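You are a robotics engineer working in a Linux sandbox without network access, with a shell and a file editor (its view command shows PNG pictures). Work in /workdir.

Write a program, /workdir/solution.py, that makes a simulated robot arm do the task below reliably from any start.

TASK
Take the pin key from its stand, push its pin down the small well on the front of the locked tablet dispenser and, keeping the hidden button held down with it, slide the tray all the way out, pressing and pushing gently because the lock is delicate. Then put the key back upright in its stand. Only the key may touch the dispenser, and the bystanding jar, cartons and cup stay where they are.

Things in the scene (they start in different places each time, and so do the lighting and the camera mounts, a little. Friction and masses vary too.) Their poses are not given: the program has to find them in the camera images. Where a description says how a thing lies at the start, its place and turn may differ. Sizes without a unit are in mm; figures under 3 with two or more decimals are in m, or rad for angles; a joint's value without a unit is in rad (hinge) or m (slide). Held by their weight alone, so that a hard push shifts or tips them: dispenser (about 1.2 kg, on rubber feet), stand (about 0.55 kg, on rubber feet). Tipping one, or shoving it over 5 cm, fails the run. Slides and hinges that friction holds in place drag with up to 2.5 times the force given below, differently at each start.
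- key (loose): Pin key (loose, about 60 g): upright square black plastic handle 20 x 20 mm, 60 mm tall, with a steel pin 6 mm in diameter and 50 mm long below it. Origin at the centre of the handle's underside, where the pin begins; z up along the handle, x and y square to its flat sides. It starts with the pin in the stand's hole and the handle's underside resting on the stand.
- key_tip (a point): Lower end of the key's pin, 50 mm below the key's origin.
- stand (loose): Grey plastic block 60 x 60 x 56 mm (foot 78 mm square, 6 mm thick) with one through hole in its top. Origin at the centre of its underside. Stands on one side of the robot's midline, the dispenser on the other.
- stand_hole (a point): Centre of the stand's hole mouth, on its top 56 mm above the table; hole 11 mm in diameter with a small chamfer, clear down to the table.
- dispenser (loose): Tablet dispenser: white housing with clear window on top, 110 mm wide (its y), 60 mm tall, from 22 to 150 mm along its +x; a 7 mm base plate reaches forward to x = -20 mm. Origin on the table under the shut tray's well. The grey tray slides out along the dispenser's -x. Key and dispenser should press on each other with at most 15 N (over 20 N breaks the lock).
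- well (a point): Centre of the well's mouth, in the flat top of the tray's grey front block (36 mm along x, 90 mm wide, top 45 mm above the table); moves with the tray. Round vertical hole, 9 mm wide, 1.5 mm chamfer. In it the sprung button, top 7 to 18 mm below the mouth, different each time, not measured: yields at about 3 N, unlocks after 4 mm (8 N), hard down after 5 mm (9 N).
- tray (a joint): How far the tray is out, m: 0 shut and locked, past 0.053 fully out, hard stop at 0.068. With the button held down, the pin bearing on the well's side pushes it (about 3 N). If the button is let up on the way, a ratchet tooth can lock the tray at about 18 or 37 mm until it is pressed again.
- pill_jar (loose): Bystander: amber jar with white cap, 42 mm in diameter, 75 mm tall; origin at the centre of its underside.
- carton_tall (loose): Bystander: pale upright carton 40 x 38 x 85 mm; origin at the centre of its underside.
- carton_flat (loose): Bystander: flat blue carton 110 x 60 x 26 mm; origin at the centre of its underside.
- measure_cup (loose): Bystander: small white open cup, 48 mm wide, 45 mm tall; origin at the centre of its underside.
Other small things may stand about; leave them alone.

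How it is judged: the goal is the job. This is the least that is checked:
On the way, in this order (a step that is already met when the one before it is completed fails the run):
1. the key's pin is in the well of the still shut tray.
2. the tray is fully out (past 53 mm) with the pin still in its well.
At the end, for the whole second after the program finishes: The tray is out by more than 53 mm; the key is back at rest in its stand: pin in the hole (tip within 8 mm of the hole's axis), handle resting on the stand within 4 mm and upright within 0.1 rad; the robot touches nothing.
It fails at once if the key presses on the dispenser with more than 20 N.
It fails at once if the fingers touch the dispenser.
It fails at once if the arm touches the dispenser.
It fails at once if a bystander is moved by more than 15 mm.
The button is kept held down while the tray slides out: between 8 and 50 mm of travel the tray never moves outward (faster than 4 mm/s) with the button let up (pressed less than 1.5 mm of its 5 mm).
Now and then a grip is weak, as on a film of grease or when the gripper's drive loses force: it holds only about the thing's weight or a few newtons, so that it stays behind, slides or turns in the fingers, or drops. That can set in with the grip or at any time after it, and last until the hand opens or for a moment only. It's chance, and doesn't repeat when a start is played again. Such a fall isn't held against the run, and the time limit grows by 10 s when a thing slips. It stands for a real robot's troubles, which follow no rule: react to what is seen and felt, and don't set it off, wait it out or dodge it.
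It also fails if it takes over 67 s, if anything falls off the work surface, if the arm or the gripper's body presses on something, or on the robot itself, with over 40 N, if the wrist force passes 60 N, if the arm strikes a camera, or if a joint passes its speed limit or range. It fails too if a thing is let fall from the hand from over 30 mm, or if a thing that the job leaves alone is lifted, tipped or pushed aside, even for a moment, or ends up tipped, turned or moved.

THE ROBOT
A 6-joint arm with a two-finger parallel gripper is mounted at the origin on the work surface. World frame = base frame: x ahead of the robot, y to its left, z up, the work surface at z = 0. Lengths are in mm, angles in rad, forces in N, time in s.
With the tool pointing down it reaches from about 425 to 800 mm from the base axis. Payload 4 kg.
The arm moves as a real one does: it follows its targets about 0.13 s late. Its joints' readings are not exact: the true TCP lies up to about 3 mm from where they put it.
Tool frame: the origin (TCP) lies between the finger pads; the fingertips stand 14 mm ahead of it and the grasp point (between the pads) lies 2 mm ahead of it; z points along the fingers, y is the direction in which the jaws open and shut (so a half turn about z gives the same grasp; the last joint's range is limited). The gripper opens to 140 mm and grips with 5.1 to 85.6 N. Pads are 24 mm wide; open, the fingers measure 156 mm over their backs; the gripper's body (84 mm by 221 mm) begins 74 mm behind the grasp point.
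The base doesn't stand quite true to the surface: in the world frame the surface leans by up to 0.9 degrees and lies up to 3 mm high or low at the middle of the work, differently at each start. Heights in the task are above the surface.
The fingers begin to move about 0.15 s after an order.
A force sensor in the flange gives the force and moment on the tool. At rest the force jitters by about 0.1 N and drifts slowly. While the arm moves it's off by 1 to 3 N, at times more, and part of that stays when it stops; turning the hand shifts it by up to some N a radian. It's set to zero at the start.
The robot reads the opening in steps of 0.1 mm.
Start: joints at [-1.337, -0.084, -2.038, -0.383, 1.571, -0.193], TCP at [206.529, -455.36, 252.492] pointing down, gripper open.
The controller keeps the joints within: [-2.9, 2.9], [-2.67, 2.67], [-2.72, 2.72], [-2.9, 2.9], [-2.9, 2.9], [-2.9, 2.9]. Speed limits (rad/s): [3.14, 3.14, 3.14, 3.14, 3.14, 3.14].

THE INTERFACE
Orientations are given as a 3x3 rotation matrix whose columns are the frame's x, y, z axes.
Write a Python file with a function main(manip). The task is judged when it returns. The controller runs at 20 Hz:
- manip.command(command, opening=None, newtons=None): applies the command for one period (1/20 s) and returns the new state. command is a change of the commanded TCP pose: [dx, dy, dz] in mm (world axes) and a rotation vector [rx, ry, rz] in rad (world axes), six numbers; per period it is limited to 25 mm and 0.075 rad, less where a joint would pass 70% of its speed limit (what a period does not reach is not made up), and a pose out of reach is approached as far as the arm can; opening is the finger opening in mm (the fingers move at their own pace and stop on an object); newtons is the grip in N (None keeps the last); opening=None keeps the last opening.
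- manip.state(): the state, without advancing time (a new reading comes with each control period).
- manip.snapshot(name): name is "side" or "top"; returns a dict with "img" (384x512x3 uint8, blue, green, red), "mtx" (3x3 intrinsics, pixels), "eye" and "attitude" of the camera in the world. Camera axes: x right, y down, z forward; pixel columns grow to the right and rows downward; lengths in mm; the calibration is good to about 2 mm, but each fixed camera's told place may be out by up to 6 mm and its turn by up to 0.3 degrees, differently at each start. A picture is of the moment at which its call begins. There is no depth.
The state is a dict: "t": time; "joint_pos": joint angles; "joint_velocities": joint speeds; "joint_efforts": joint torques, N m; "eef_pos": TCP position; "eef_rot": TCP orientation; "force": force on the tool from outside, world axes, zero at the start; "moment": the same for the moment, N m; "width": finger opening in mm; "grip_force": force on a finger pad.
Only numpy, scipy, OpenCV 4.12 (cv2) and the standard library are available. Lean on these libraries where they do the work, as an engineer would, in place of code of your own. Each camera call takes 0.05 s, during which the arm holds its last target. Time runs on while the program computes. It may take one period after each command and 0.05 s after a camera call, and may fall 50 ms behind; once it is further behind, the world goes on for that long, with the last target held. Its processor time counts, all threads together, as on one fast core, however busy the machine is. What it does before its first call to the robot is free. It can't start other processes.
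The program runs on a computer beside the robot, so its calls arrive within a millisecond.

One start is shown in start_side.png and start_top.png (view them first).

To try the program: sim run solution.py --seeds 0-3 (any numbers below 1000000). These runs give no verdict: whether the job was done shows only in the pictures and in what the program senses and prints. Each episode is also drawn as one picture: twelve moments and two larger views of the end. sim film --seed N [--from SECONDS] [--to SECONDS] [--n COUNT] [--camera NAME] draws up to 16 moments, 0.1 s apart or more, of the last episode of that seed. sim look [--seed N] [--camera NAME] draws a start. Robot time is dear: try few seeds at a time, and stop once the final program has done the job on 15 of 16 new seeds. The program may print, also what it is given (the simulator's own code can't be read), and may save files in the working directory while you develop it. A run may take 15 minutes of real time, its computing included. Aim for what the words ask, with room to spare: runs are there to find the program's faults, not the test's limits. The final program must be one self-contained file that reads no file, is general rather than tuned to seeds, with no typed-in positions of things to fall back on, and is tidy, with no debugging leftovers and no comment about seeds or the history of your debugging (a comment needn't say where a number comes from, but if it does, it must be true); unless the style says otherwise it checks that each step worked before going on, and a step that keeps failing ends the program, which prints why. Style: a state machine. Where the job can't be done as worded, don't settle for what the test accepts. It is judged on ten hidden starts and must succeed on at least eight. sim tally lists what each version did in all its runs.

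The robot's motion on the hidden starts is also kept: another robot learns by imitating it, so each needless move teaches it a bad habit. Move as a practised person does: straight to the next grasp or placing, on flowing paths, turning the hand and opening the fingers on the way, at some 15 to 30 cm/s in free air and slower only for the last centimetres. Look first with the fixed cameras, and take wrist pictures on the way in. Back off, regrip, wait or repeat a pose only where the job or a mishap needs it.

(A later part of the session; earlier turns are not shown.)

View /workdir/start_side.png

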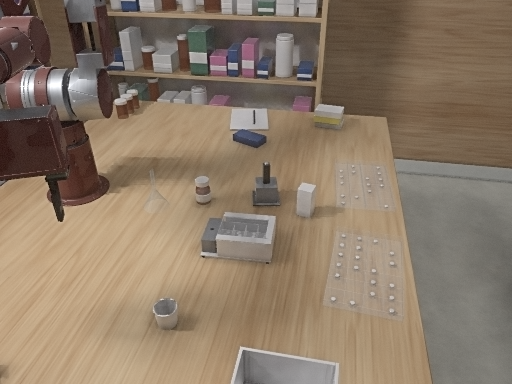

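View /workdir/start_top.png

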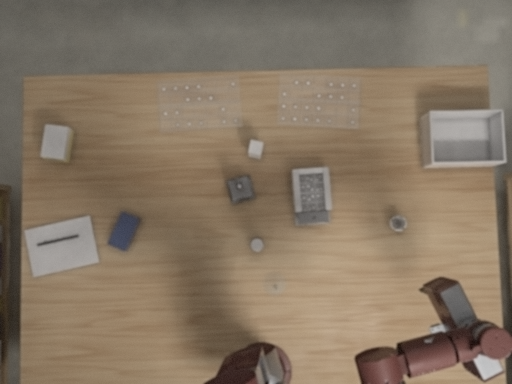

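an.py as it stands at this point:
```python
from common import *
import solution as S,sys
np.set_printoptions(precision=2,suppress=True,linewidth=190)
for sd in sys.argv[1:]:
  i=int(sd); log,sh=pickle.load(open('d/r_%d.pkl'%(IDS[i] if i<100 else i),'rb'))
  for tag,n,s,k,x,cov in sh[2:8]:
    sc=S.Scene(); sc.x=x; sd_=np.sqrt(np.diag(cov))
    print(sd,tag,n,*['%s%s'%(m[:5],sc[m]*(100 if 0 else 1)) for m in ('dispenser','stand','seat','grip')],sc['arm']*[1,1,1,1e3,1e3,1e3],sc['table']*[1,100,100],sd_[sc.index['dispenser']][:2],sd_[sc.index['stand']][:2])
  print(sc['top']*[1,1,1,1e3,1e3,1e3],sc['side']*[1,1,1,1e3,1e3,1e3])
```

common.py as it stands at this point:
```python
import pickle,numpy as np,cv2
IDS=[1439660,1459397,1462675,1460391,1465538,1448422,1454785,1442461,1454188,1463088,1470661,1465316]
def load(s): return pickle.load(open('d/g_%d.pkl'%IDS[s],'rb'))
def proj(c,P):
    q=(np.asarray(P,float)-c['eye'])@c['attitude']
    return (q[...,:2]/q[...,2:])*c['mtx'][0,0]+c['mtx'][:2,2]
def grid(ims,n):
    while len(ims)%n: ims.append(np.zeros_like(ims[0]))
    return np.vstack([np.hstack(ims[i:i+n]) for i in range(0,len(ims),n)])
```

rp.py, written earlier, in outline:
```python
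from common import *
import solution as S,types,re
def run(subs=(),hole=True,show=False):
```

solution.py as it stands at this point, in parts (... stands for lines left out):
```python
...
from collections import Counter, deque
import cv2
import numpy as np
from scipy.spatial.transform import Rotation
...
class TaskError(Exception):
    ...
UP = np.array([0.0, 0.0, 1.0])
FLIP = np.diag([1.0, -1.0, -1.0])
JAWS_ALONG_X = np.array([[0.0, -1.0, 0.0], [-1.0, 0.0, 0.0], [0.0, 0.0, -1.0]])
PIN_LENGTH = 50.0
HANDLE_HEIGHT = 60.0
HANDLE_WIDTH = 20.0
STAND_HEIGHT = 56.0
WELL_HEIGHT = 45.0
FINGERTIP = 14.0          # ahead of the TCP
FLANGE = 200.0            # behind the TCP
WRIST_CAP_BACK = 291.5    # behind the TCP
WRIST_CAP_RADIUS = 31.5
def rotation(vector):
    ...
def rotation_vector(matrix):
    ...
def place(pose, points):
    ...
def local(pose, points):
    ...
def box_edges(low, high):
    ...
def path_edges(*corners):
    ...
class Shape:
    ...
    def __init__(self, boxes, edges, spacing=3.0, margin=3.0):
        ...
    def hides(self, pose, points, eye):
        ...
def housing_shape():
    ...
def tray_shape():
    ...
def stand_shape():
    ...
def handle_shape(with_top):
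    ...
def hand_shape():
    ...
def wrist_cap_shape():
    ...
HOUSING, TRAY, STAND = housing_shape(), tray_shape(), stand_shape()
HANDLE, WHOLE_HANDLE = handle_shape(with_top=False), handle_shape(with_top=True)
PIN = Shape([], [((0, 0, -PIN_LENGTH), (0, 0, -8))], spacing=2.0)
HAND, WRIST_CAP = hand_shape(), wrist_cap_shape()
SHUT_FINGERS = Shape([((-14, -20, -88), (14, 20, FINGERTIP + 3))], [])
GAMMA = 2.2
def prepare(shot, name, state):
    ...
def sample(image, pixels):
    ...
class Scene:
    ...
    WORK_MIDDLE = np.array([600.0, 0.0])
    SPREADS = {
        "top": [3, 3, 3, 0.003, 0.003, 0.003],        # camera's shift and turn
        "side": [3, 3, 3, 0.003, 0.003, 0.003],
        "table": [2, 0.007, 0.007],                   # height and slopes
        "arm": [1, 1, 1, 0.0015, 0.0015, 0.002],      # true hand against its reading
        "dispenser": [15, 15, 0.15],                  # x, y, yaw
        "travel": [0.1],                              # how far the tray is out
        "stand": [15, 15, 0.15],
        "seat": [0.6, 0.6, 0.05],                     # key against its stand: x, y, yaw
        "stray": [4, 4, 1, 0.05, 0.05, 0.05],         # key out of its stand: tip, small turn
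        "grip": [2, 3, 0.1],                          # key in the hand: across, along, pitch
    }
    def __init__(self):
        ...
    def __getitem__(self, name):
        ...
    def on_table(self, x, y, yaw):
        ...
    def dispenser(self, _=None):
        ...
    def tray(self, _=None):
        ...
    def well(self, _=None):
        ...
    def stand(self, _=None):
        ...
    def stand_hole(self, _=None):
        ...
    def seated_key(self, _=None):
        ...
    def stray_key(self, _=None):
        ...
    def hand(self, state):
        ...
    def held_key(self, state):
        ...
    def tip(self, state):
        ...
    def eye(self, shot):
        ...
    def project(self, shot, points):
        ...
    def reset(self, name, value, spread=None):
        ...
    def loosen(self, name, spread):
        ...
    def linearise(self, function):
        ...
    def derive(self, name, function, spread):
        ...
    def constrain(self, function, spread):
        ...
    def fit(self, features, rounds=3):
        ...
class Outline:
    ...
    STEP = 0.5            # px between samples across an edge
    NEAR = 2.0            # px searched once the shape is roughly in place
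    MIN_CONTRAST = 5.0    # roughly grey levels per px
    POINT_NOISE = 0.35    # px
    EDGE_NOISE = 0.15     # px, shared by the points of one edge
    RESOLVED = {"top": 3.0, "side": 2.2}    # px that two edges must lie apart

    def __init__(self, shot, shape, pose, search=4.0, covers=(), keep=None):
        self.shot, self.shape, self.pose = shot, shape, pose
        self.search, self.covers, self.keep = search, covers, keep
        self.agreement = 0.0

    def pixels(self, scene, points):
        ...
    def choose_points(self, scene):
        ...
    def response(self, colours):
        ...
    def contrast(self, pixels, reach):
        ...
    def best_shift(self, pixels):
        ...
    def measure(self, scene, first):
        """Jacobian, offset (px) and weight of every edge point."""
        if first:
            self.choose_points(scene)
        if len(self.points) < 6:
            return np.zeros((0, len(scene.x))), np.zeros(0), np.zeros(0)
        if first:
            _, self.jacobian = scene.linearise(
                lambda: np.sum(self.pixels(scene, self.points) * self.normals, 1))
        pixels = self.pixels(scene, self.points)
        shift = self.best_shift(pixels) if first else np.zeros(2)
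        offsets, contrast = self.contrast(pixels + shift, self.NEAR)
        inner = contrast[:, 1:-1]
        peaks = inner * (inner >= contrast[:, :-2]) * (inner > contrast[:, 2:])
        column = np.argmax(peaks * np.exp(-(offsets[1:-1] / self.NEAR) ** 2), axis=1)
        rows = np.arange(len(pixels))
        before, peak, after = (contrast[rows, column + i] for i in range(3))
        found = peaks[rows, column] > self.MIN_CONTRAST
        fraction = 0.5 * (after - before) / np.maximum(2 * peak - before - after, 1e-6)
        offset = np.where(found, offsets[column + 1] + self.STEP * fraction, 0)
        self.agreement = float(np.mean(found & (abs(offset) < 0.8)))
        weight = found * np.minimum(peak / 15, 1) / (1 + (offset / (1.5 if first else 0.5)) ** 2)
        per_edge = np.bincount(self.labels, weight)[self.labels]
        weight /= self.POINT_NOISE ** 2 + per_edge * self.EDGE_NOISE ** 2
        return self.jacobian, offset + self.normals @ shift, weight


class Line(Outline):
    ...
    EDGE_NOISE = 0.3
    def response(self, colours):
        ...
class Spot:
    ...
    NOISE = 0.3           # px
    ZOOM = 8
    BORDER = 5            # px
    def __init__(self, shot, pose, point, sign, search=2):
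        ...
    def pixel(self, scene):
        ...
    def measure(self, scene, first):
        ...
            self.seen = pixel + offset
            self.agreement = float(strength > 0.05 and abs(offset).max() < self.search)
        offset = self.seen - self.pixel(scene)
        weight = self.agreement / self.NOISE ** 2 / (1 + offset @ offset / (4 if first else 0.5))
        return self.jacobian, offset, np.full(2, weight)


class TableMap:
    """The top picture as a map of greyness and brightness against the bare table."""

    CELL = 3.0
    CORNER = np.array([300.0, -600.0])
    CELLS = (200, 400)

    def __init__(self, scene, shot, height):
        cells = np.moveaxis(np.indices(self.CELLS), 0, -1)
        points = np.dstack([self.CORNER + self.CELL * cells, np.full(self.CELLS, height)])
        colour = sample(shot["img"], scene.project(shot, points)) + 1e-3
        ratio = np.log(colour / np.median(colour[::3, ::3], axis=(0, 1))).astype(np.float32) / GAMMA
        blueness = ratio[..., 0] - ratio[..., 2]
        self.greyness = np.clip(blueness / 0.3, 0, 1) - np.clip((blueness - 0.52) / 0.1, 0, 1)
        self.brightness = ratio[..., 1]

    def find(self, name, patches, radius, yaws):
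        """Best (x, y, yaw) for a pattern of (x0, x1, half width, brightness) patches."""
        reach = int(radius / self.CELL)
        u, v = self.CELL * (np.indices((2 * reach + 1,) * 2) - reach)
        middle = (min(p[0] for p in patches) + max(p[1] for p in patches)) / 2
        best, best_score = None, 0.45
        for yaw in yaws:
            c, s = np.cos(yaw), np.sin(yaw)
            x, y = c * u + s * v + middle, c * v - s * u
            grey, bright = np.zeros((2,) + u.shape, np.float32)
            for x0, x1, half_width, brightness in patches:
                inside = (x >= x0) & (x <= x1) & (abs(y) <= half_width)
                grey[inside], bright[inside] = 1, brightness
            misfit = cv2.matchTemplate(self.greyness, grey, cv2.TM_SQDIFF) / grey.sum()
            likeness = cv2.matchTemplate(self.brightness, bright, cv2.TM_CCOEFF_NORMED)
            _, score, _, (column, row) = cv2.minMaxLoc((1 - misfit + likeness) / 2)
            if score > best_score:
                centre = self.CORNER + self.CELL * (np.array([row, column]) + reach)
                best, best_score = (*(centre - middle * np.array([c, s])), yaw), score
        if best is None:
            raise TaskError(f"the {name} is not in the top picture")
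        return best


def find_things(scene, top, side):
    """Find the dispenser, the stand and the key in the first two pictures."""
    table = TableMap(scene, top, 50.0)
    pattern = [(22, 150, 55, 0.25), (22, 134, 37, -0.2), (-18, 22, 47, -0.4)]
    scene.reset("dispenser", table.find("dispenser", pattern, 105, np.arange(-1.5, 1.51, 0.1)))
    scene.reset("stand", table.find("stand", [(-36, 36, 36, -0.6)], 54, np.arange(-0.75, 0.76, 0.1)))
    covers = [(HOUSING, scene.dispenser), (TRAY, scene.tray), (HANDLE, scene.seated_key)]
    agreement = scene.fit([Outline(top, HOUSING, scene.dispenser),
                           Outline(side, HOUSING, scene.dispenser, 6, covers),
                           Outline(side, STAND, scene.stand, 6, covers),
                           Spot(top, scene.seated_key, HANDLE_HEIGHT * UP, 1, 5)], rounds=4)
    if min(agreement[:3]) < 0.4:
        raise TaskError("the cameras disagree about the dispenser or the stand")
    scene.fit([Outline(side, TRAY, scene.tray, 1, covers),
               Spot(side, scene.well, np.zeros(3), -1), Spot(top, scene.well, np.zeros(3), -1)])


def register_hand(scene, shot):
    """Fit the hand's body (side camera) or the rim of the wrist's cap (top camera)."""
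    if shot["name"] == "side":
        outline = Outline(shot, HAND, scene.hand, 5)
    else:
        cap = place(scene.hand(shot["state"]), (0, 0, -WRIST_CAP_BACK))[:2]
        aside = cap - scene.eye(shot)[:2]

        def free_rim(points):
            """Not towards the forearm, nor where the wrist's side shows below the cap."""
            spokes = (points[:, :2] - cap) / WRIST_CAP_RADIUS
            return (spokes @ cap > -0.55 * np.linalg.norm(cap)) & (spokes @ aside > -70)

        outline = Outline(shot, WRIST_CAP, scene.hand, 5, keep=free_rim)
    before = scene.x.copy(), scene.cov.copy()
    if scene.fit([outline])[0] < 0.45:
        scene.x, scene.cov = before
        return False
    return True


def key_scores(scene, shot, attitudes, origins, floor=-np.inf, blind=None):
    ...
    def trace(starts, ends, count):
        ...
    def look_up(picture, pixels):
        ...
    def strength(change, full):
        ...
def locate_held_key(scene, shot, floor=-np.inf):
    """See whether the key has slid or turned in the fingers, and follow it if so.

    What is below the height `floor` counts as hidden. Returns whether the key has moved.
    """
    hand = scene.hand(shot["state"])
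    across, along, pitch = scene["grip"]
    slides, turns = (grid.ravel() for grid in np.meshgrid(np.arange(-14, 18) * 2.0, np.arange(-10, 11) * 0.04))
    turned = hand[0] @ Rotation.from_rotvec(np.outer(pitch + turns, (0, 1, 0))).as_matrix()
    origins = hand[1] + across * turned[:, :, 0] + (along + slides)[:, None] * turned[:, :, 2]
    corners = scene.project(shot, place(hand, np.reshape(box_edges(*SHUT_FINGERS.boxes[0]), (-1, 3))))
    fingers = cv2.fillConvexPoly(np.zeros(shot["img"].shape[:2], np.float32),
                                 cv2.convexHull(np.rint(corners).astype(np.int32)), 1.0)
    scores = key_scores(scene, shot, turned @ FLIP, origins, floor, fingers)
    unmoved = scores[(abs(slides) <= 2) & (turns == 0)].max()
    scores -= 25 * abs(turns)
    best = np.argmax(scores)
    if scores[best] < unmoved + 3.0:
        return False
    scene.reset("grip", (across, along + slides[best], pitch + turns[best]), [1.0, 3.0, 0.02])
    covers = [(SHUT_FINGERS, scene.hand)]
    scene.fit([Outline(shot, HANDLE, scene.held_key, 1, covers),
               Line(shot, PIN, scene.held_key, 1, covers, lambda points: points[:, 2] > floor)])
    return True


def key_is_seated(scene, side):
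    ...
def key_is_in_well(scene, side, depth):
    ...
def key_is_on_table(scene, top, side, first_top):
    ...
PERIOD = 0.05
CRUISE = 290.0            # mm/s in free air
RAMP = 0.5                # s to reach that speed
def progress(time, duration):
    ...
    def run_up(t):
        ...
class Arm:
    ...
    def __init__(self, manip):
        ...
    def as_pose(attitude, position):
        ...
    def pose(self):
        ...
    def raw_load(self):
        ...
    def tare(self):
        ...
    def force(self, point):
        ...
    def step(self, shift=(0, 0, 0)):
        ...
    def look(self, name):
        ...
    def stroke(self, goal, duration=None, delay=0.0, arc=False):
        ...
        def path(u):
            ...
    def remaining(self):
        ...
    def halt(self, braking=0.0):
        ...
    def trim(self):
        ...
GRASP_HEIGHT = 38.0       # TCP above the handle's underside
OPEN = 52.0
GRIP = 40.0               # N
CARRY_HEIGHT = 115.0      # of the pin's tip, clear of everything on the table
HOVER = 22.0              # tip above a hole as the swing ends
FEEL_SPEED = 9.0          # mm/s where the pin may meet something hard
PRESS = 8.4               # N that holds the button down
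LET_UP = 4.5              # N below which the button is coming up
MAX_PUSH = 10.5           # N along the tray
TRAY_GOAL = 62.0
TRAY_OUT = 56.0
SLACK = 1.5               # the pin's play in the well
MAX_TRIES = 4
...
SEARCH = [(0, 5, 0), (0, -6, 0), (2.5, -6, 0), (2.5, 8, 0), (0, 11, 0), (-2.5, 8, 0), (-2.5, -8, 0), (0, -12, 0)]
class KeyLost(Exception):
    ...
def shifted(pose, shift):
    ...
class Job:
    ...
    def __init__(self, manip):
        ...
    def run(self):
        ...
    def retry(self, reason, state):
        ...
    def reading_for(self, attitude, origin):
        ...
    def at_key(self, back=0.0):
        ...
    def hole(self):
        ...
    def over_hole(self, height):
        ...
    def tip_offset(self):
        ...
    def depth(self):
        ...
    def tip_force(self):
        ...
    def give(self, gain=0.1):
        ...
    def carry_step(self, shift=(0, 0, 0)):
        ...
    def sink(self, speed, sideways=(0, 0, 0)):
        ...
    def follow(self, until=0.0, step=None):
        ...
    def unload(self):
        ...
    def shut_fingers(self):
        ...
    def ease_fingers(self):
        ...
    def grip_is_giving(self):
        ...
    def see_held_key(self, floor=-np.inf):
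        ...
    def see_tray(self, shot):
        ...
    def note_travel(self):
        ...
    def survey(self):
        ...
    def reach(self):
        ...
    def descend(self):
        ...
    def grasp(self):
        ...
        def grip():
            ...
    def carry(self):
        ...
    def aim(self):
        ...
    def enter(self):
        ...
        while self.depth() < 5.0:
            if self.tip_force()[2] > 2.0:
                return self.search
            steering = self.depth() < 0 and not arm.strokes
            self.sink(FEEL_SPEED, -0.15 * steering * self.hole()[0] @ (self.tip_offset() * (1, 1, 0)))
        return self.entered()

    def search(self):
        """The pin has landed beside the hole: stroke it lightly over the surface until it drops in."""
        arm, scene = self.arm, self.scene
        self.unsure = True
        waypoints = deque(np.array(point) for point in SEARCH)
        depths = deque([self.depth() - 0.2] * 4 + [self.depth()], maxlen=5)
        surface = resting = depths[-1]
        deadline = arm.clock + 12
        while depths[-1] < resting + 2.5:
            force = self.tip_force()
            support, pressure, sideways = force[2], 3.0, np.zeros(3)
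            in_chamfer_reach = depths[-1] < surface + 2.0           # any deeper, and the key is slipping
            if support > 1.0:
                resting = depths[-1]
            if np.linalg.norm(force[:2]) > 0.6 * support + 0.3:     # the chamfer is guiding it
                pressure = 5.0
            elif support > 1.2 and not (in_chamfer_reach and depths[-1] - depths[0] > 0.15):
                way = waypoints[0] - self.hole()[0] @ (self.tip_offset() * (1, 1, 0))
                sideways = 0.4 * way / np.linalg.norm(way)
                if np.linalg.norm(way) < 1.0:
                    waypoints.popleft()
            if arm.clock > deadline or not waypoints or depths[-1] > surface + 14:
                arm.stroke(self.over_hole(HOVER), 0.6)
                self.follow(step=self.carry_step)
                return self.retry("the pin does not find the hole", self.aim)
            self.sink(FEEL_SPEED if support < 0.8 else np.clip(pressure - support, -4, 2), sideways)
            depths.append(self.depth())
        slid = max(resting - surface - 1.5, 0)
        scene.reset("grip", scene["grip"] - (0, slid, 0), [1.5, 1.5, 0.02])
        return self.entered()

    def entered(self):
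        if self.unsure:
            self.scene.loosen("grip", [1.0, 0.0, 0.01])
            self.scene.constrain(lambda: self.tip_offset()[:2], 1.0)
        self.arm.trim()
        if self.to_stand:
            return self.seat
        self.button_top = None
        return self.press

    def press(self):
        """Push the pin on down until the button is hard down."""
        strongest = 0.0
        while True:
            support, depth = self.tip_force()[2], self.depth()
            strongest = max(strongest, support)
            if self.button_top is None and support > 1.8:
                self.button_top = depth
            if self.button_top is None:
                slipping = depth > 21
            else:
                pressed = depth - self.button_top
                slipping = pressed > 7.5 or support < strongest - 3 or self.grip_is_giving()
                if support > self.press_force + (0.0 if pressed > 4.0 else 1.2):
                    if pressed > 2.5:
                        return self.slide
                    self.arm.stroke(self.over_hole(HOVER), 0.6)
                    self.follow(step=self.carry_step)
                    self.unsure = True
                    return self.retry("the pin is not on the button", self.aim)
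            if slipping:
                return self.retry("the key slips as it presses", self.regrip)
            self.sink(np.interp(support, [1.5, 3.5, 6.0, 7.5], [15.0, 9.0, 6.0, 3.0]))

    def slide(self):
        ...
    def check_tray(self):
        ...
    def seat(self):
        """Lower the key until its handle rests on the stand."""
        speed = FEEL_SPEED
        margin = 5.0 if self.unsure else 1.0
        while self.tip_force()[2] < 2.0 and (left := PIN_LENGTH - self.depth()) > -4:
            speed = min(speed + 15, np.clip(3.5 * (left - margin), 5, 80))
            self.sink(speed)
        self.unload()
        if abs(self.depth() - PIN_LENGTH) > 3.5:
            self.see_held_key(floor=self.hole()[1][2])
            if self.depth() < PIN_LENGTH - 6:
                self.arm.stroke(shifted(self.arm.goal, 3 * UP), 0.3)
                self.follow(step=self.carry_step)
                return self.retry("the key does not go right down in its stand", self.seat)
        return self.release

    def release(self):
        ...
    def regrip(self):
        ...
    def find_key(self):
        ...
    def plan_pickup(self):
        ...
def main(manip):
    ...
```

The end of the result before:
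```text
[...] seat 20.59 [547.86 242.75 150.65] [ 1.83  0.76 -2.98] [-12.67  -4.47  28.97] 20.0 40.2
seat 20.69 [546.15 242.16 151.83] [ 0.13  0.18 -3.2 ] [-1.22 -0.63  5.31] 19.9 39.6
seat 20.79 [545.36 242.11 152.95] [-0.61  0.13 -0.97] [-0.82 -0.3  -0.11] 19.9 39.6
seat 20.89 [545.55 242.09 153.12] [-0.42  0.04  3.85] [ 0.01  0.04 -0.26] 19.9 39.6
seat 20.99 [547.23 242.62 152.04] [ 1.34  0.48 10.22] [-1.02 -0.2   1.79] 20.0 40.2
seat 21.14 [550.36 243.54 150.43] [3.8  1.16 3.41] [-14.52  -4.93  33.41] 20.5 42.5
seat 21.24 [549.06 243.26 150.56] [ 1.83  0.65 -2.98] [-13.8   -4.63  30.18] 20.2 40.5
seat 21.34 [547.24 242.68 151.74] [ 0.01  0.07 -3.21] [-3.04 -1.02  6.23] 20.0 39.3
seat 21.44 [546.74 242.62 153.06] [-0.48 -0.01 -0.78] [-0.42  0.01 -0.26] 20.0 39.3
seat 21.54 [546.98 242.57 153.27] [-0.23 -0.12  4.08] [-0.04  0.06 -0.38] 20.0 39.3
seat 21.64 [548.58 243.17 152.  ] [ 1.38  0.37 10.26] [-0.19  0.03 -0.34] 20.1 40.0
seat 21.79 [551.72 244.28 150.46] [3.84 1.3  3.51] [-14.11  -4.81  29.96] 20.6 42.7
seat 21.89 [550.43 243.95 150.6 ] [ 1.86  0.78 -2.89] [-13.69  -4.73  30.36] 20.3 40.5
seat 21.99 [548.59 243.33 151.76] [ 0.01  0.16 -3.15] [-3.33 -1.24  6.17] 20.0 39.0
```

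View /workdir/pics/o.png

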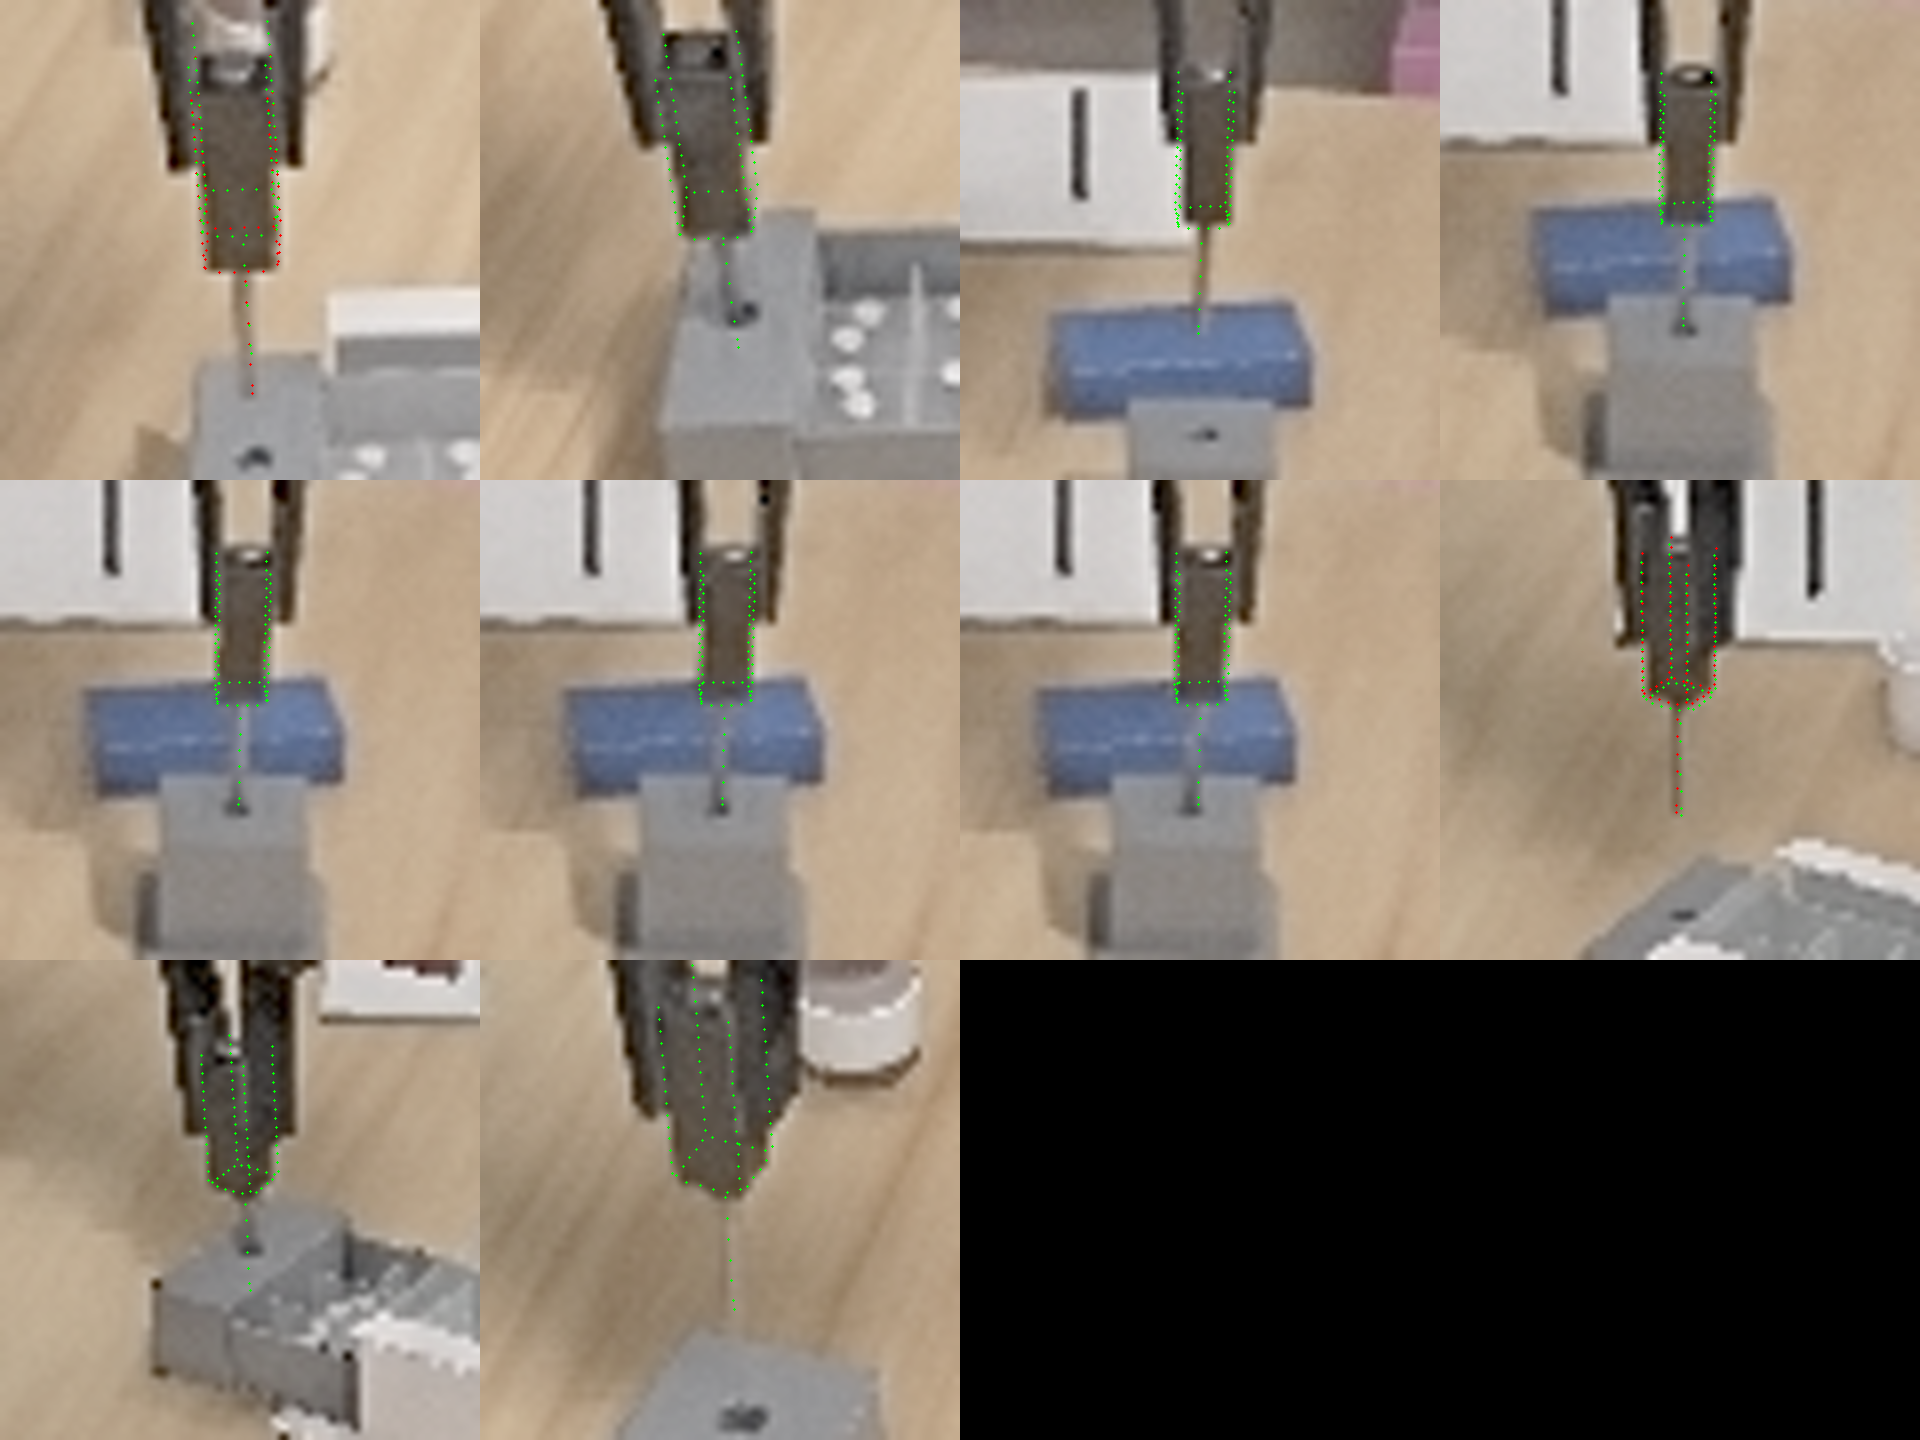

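```bash
cd /workdir; python3 an.py 1454873; python3 - <<'E'
from common import *
import solution as S
np.set_printoptions(precision=2,suppress=True,linewidth=190)
log,sh=pickle.load(open('d/r_1454873.pkl','rb'))
for l in [l for l in log if 17.6<l[2]['t']<20.5][::4]:
    sc=S.Scene(); sc.x=l[4]; print(l[0],round(l[2]['t'],2),l[2]['eef_pos'],S.local(sc.stand_hole(),sc.tip(l[2])),sc.stand_hole()[1],sc['arm'],sc['grip'])
ims=[]
for j in (1,8,9):
  tag,n,s,k,x,cov=sh[j]; sc=S.Scene(); sc.x=sh[max(j,2)][4]; p=S.prepare(k,n,s); r=30;K=600
  c=np.rint(sc.project(p,sc.stand_hole()[1]))
  im=cv2.resize(cv2.getRectSubPix(k['img'],(2*r,2*r),tuple(c-.5)),(K,K),interpolation=cv2.INTER_CUBIC)
  for q in sc.project(p,S.place(sc.stand(),S.STAND.points)): cv2.circle(im,tuple(np.rint((q-c+r+.5)*K/2/r-.5).astype(int)),1,(0,255,0),-1)
  ims.append(im)
cv2.imwrite('pics/o.png',grid(ims,3))
E
```

View /workdir/pics/o.png

```text
1454873 descend top dispe[ 486.57 -263.09    0.25] stand[540.96 247.72   0.24] seat[ 0.03 -0.46  0.  ] grip[0. 0. 0.] [0. 0. 0. 0. 0. 0.] [-1.12 -0.11  1.34] [3.   2.96] [3.49 3.31]
1454873 descend side dispe[ 489.56 -268.36    0.25] stand[544.44 241.68   0.23] seat[ 0.06 -0.47  0.  ] grip[0. 0. 0.] [-0.43  0.77  0.24 -0.48 -0.26 -0.  ] [-1.19 -0.04  1.2 ] [1.71 1.75] [1.93 1.97]
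1454873 carry top dispe[ 489.36 -266.12    0.25] stand[545.17 243.16   0.24] seat[-0.13 -0.65  0.  ] grip[ 0.11 37.94  0.  ] [-0.39  0.98 -1.15 -1.06 -0.18  0.36] [ 4.12 -0.32  1.62] [1.38 1.64] [1.3  1.93]
1454873 aim side dispe[ 488.64 -265.24    0.25] stand[545.18 243.52   0.23] seat[-0.06 -0.66  0.  ] grip[-0.23 38.02 -0.  ] [ 0.41  0.73 -0.82 -0.96  0.51  0.32] [ 4.02 -0.36  1.71] [1.32 1.41] [1.3 1.9]
1454873 check_tray side dispe[ 488.45 -264.88    0.25] stand[545.61 243.88   0.23] seat[-0.12 -0.67  0.  ] grip[-0.64 48.91  0.04] [ 0.73  0.73 -0.41 -0.97  0.54  1.47] [ 4.37 -0.25  1.68] [1.14 1.36] [1.19 1.86]
1454873 carry top dispe[ 488.4  -265.05    0.25] stand[545.36 245.82   0.23] seat[-0.11 -0.92  0.  ] grip[-0.67 49.    0.04] [ 0.71  0.6  -0.3  -1.03  0.51  1.5 ] [ 3.6 -0.2  1.4] [1.14 1.36] [1.19 1.81]
[ 1.15 -5.79 -3.58  0.36 -1.58 -3.1 ] [-1.34 -2.93  2.63  1.78  0.83 -5.92]
carry 17.64 [552.91 202.77 211.35] [ -1.9  -39.61  49.49] [545.48 245.03  63.14] [ 0.71  0.6  -0.3  -0.    0.    0.  ] [-0.67 49.    0.04]
carry 17.84 [545.88 236.52 203.32] [-0.8  -5.26 40.98] [545.48 245.03  63.14] [ 0.71  0.6  -0.3  -0.    0.    0.  ] [-0.67 49.    0.04]
aim 18.14 [545.53 241.27 189.49] [ 0.3  -0.43 27.45] [545.23 245.03  63.12] [ 0.4   0.99 -0.05 -0.   -0.    0.  ] [-0.65 48.91  0.04]
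aim 18.34 [546.19 242.06 184.51] [ 1.46  0.11 22.46] [545.23 245.03  63.12] [ 0.4   0.99 -0.05 -0.   -0.    0.  ] [-0.65 48.91  0.04]
enter 18.54 [544.96 242.44 171.59] [-0.09  0.55  9.54] [545.23 245.03  63.12] [ 0.4   0.99 -0.05 -0.   -0.    0.  ] [-0.65 48.91  0.04]
enter 18.74 [545.84 242.8  169.51] [1.2  0.68 7.45] [545.23 245.03  63.12] [ 0.4   0.99 -0.05 -0.   -0.    0.  ] [-0.65 48.91  0.04]
enter 18.94 [545.14 242.65 167.54] [0.46 0.66 5.48] [545.23 245.03  63.12] [ 0.4   0.99 -0.05 -0.   -0.    0.  ] [-0.65 48.91  0.04]
enter 19.14 [544.82 242.18 165.63] [0.02 0.25 3.58] [545.23 245.03  63.12] [ 0.4   0.99 -0.05 -0.   -0.    0.  ] [-0.65 48.91  0.04]
enter 19.34 [544.9  241.7  163.76] [-0.02 -0.26  1.72] [545.23 245.03  63.12] [ 0.4   0.99 -0.05 -0.   -0.    0.  ] [-0.65 48.91  0.04]
enter 19.54 [544.93 241.68 161.94] [-0.   -0.31 -0.11] [545.23 245.03  63.12] [ 0.4   0.99 -0.05 -0.   -0.    0.  ] [-0.65 48.91  0.04]
enter 19.74 [544.96 241.66 160.14] [ 0.03 -0.37 -1.91] [545.23 245.03  63.12] [ 0.4   0.99 -0.05 -0.   -0.    0.  ] [-0.65 48.91  0.04]
enter 19.94 [544.97 241.67 158.34] [ 0.03 -0.39 -3.71] [545.23 245.03  63.12] [ 0.4   0.99 -0.05 -0.   -0.    0.  ] [-0.65 48.91  0.04]
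seat 20.14 [544.97 241.67 156.53] [ 0.03 -0.07 -5.59] [545.26 244.9   63.17] [ 0.4   1.   -0.05 -0.   -0.    0.  ] [-0.73 48.92  0.04]
seat 20.34 [546.02 241.98 152.12] [  1.5   -0.05 -10.  ] [545.26 244.9   63.17] [ 0.4   1.   -0.05 -0.   -0.    0.  ] [-0.73 48.92  0.04]
```

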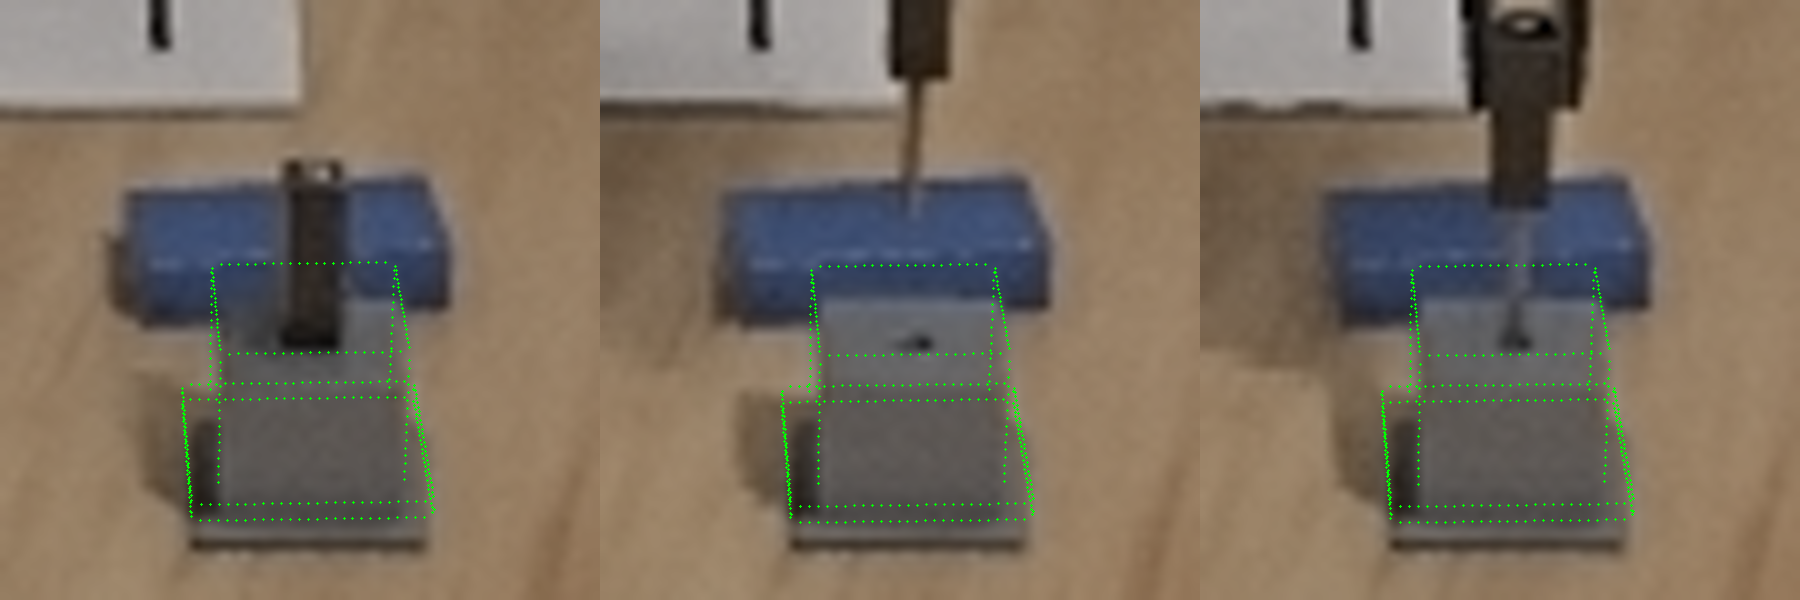

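```bash
cd /workdir; python3 - <<'E'
exec(open('ed.py').read())
between('''    covers = [(HOUSING, scene.dispenser), (TRAY, scene.tray), (HANDLE, scene.seated_key)]''','def register_hand','''    covers = [(HOUSING, scene.dispenser), (TRAY, scene.tray), (HANDLE, scene.seated_key)]
    agreement = scene.fit([Outline(top, HOUSING, scene.dispenser),
                           Spot(top, scene.seated_key, HANDLE_HEIGHT * UP, 1, 5)])
    for shape, pose, solids in ((HOUSING, scene.dispenser, [HOUSING, TRAY]), (STAND, scene.stand, [STAND])):
        outline = Outline(side, shape, pose, 2, covers, start=grey_shift(scene, side, solids, pose()))
        agreement += scene.fit([outline], rounds=4)
    if min(agreement) < 0.4:
        raise TaskError("the cameras disagree about the dispenser or the stand")
    scene.fit([Outline(side, TRAY, scene.tray, 1, covers),
               Spot(side, scene.well, np.zeros(3), -1), Spot(top, scene.well, np.zeros(3), -1)])
    return agreement


''')
rep('''def find_things(scene''','''def silhouette(scene, shot, shapes, pose):
    """An image that is 1 where the shapes' boxes would show, and 0 elsewhere."""
    mask = np.zeros(shot["img"].shape[:2], np.float32)
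    for box in np.concatenate([shape.boxes for shape in shapes]):
        corners = scene.project(shot, place(pose, np.reshape(box_edges(*box), (-1, 3))))
        cv2.fillConvexPoly(mask, cv2.convexHull(np.rint(16 * corners).astype(np.int32)), 1.0, shift=4)
    return mask


def grey_shift(scene, shot, shapes, pose, reach=10):
    """The shift in px that best lays a grey or white body on what is grey in the picture."""
    mask = silhouette(scene, shot, shapes, pose)
    x, y, width, height = cv2.boundingRect(cv2.dilate(mask, np.ones((9, 9))).astype(np.uint8))
    pattern = 1.5 * mask - 0.5 * cv2.dilate(mask, np.ones((7, 7)))
    table = scene.project(shot, np.mgrid[400:800:20, -400:400:20, 0:1].reshape(3, -1, 1).T)
    grey, _ = greyness(shot["img"], sample(shot["img"], table))
    window = cv2.getRectSubPix(grey, (width + 2 * reach, height + 2 * reach),
                               (x + (width - 1) / 2, y + (height - 1) / 2))
    score = cv2.matchTemplate(window, pattern[y:y + height, x:x + width], cv2.TM_CCORR)
    return np.array(cv2.minMaxLoc(score)[3], float) - reach


def find_things(scene''')
rep('''class TableMap:''','''def greyness(colours, table_colours):
    """How grey (0 for wood and for blue, 1 for grey or white) and how bright, against the table."""
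    wood = np.median(table_colours.reshape(-1, 3), axis=0)
    ratio = np.log((colours + 1e-3) / (wood + 1e-3)).astype(np.float32) / GAMMA
    blueness = ratio[..., 0] - ratio[..., 2]
    return np.clip(blueness / 0.3, 0, 1) - np.clip((blueness - 0.52) / 0.1, 0, 1), ratio[..., 1]


class TableMap:''')
between("        colour = sample(shot","    def find(self",'''        colours = sample(shot["img"], scene.project(shot, points))
        self.greyness, self.brightness = greyness(colours, colours[::3, ::3])

''')
rep('''search=4.0, covers=(), keep=None):''','''search=4.0, covers=(), keep=None, start=(0.0, 0.0)):''')
rep("self.search, self.covers, self.keep = search, covers, keep","self.search, self.covers, self.keep, self.start = search, covers, keep, start")
rep("shift = self.best_shift(pixels) if first","shift = self.start + self.best_shift(pixels + self.start) if first")
between("    corners = scene.project(shot, place(hand","    scores = key_scores(scene, shot, turned",'''    fingers = silhouette(scene, shot, [SHUT_FINGERS], hand)
''')
rep('''    unmoved = scores[(abs(slides) <= 2) & (turns == 0)].max()
    scores -= 25 * abs(turns)
''','''    unmoved = scores[(slides >= -4) & (slides <= 2) & (abs(turns) < 0.05)].max()
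    scores -= 50 * abs(turns)
''')
between("    def search(self):","    def entered(self)",'''    def search(self):
        """The pin has landed beside the hole: stroke it lightly over the surface until it drops in."""
        arm, scene = self.arm, self.scene
        self.unsure = True
        waypoints = deque(np.array(point) for point in SEARCH)
        depths = deque([self.depth() - 0.2] * 4 + [self.depth()], maxlen=5)
        surface = resting = depths[-1]
        deadline, walled = arm.clock + 12, 0
        while depths[-1] < resting + 2.5:
            force = self.tip_force()
            support, pressure, sideways = force[2], 3.0, np.zeros(3)
            dipping = depths[-1] - depths[0] > 0.15 and depths[-1] < surface + 2.0
            if support > 1.0:
                resting = depths[-1]
            if np.linalg.norm(force[:2]) > 0.6 * support + 0.3:     # against the chamfer or the wall
                pressure, walled = 5.0, walled + 1
            elif support > 1.2 and not dipping:
                way = waypoints[0] - self.hole()[0] @ (self.tip_offset() * (1, 1, 0))
                sideways = 0.4 * way / np.linalg.norm(way)
                if np.linalg.norm(way) < 1.0:
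                    waypoints.popleft()
            if walled > 50:                                         # it was in the hole all along
                return self.entered()
            if arm.clock > deadline or not waypoints or depths[-1] > surface + 14:
                return self.aim_again("the pin does not find the hole")
            self.sink(FEEL_SPEED if support < 0.8 else np.clip(pressure - support, -4, 2), sideways)
            depths.append(self.depth())
        # The last support came from the chamfer, 1 mm down: any more, and the key is shorter than thought.
        scene.reset("grip", scene["grip"] - (0, resting - 1.0, 0), [1.5, 1.5, 0.02])
        return self.entered()

''')
rep('''                    self.arm.stroke(self.over_hole(HOVER), 0.6)
                    self.follow(step=self.carry_step)
                    self.unsure = True
                    return self.retry("the pin is not on the button", self.aim)
''','''                    return self.aim_again("the pin is not on the button")
''')
rep('''    def entered(self):
        if''','''    def aim_again(self, reason):
        self.arm.stroke(self.over_hole(HOVER), 0.6)
        self.follow(step=self.carry_step)
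        self.unsure = True
        return self.retry(reason, self.aim)

    def entered(self):
        """The pin is in the hole, which tells where its tip is. Returns the next state."""
        if''')
rep('''                self.arm.stroke(shifted(self.arm.goal, 3 * UP), 0.3)
                self.follow(step=self.carry_step)
                return self.retry("the key does not go right down in its stand", self.seat)
''','''                self.follow(step=self.carry_step)
                return self.retry("the key does not go right down in its stand", self.search)
''')
save()
E
cat > t5.py <<'E'
from common import *
import solution as S,glob,time
np.set_printoptions(precision=2,suppress=True,linewidth=190)
F={}
for f in glob.glob('d/g_*.pkl'): D=pickle.load(open(f,'rb')); F[f[4:-4]]=(D['s'],D['top'][0],D['side'][0])
for f in glob.glob('d/r_*.pkl'): D=pickle.load(open(f,'rb'))[1]; F[f[4:-4]]=(D[0][2],D[0][3],D[1][3])
gs=S.grey_shift; L=[]
def g2(*a,**k): r=gs(*a,**k); L.append(r); return r
S.grey_shift=g2
bs=S.Outline.best_shift
def b2(s,p): r=bs(s,p); L.append(r); return r
S.Outline.best_shift=b2
ims=[]
for i,(s,t,d) in sorted(F.items()):
    L.clear(); sc=S.Scene(); p=S.prepare(d,'side',s); t0=time.process_time()
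    try: a=S.find_things(sc,S.prepare(t,'top',s),p)
    except S.TaskError as e: a=[0]; print(e)
    print(i,np.array(a),np.array(L[1:5]).ravel(),sc['stand'],sc['table']*[1,100,100],'%.2f'%(time.process_time()-t0))
    r=30;K=330; c=np.rint(sc.project(p,sc.stand_hole()[1]))
    im=cv2.resize(cv2.getRectSubPix(d['img'],(2*r,2*r),tuple(c-.5)),(K,K),interpolation=cv2.INTER_CUBIC)
    P=S.place(sc.stand(),S.STAND.points); P=P[~S.STAND.hides(sc.stand(),P,d['eye'])]
    for q in sc.project(p,P[::2]): cv2.circle(im,tuple(np.rint((q-c+r+.5)*K/2/r-.5).astype(int)),1,(0,255,0),-1)
    ims.append(im)
cv2.imwrite('pics/o.png',grid(ims,6))
E
export OMP_NUM_THREADS=1 OPENBLAS_NUM_THREADS=1; python3 t5.py; python3 -c "
from rp import *
run()"
```

View /workdir/pics/o.png

```text
1439660 [1.   1.   0.95 0.88] [-2.  -2.   0.5  1.   0.  -1.   0.5  1.5] [580.39 -64.14   0.16] [ 0.9  -0.46  0.76] 0.15
1442461 [1.   1.   1.   0.93] [-1.  -3.   0.   1.5  0.  -2.  -0.5  1.5] [488.38 188.64   0.27] [0.   0.11 0.68] 0.14
1448422 [0.98 1.   0.96 0.8 ] [-2.   0.   2.   1.5 -1.  -3.   0.5  1.5] [537.58 286.59  -0.36] [ 0.69 -0.05  1.5 ] 0.13
1449178 [1.   1.   0.96 0.9 ] [ 0.   0.   1.5  0.5 -1.   0.   0.   1.5] [ 519.94 -249.03    0.09] [-0.18  0.52  1.01] 0.13
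1451432 [1.   1.   0.99 0.76] [-4.  -1.   1.   1.  -1.  -1.   1.   0.5] [585.33 114.68  -0.29] [ 0.23  0.17 -0.14] 0.13
1454188 [0.92 1.   1.   0.95] [-1.   0.   0.5  1.5  0.  -1.   0.   0.5] [ 576.02 -146.37   -0.1 ] [ 0.03 -0.65  0.19] 0.13
1454785 [1.   1.   0.97 0.83] [ 0.  -2.   2.   1.  -1.  -1.   0.5  0.5] [ 566.26 -223.99   -0.12] [ 0.41 -0.26 -0.13] 0.13
1454873 [1.   1.   1.   0.66] [ 0.   3.   0.   0.5  0.  -1.   0.  -2. ] [541.69 246.69   0.22] [-1.29  0.07  1.46] 0.13
1459397 [0.82 1.   0.95 0.7 ] [ 1.  5.  1.  1.  2. -1. -1.  1.] [649.27 120.03  -0.05] [-1.11 -1.14  0.25] 0.13
1460391 [0.82 1.   1.   0.92] [ 1.   0.   0.   0.5  2.  -1.  -1.5  1. ] [540.75 120.36  -0.26] [-1.27  0.72 -0.2 ] 0.14
1460611 [1.   1.   0.97 0.8 ] [ 0.   1.   0.5  0.5 -1.   0.   0.   1.5] [ 476.43 -272.69   -0.13] [-1.2 -0.3  1. ] 0.13
1462675 [1.   1.   0.99 0.94] [-1.  -2.   0.   1.5  1.   0.  -1.   1. ] [ 543.2  -163.53   -0.34] [-1.27  0.39  1.25] 0.13
1463088 [0.81 1.   1.   0.97] [-5.  1.  1.  1. -1. -2.  0.  1.] [482.97  88.13   0.35] [ 0.36 -0.83  0.1 ] 0.13
1463364 [1.   1.   0.99 0.62] [ 0.  -1.   2.   0.5 -1.  -1.   1.   1. ] [666.32 208.39   0.29] [ 0.77 -0.41 -0.4 ] 0.13
1465316 [1.   1.   0.98 0.68] [ 2.   0.   0.5  0.   0.  -1.   0.   1. ] [ 424.18 -111.02   -0.3 ] [-0.76  0.41  0.18] 0.13
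1465538 [1.   1.   0.91 0.83] [ 0.  -1.   1.   1.5  0.  -1.   0.5  1.5] [ 660.74 -200.13   -0.25] [ 0.25 -0.74  0.31] 0.13
1465629 [1.   1.   0.95 0.8 ] [-5.  -1.   2.   1.5  1.  -2.  -1.5  1.5] [645.   176.88  -0.37] [ 1.12 -0.95  0.21] 0.13
1470661 [1.   1.   0.97 0.86] [-1.  -4.   1.   1.5 -1.  -1.   1.   2. ] [ 466.77 -303.25    0.27] [ 1.06 -0.33  0.43] 0.13
[] True x 0.25~0.66  y- 1.33 y+ 0.52 ~0.50 rms 1.33 max 1.98
```

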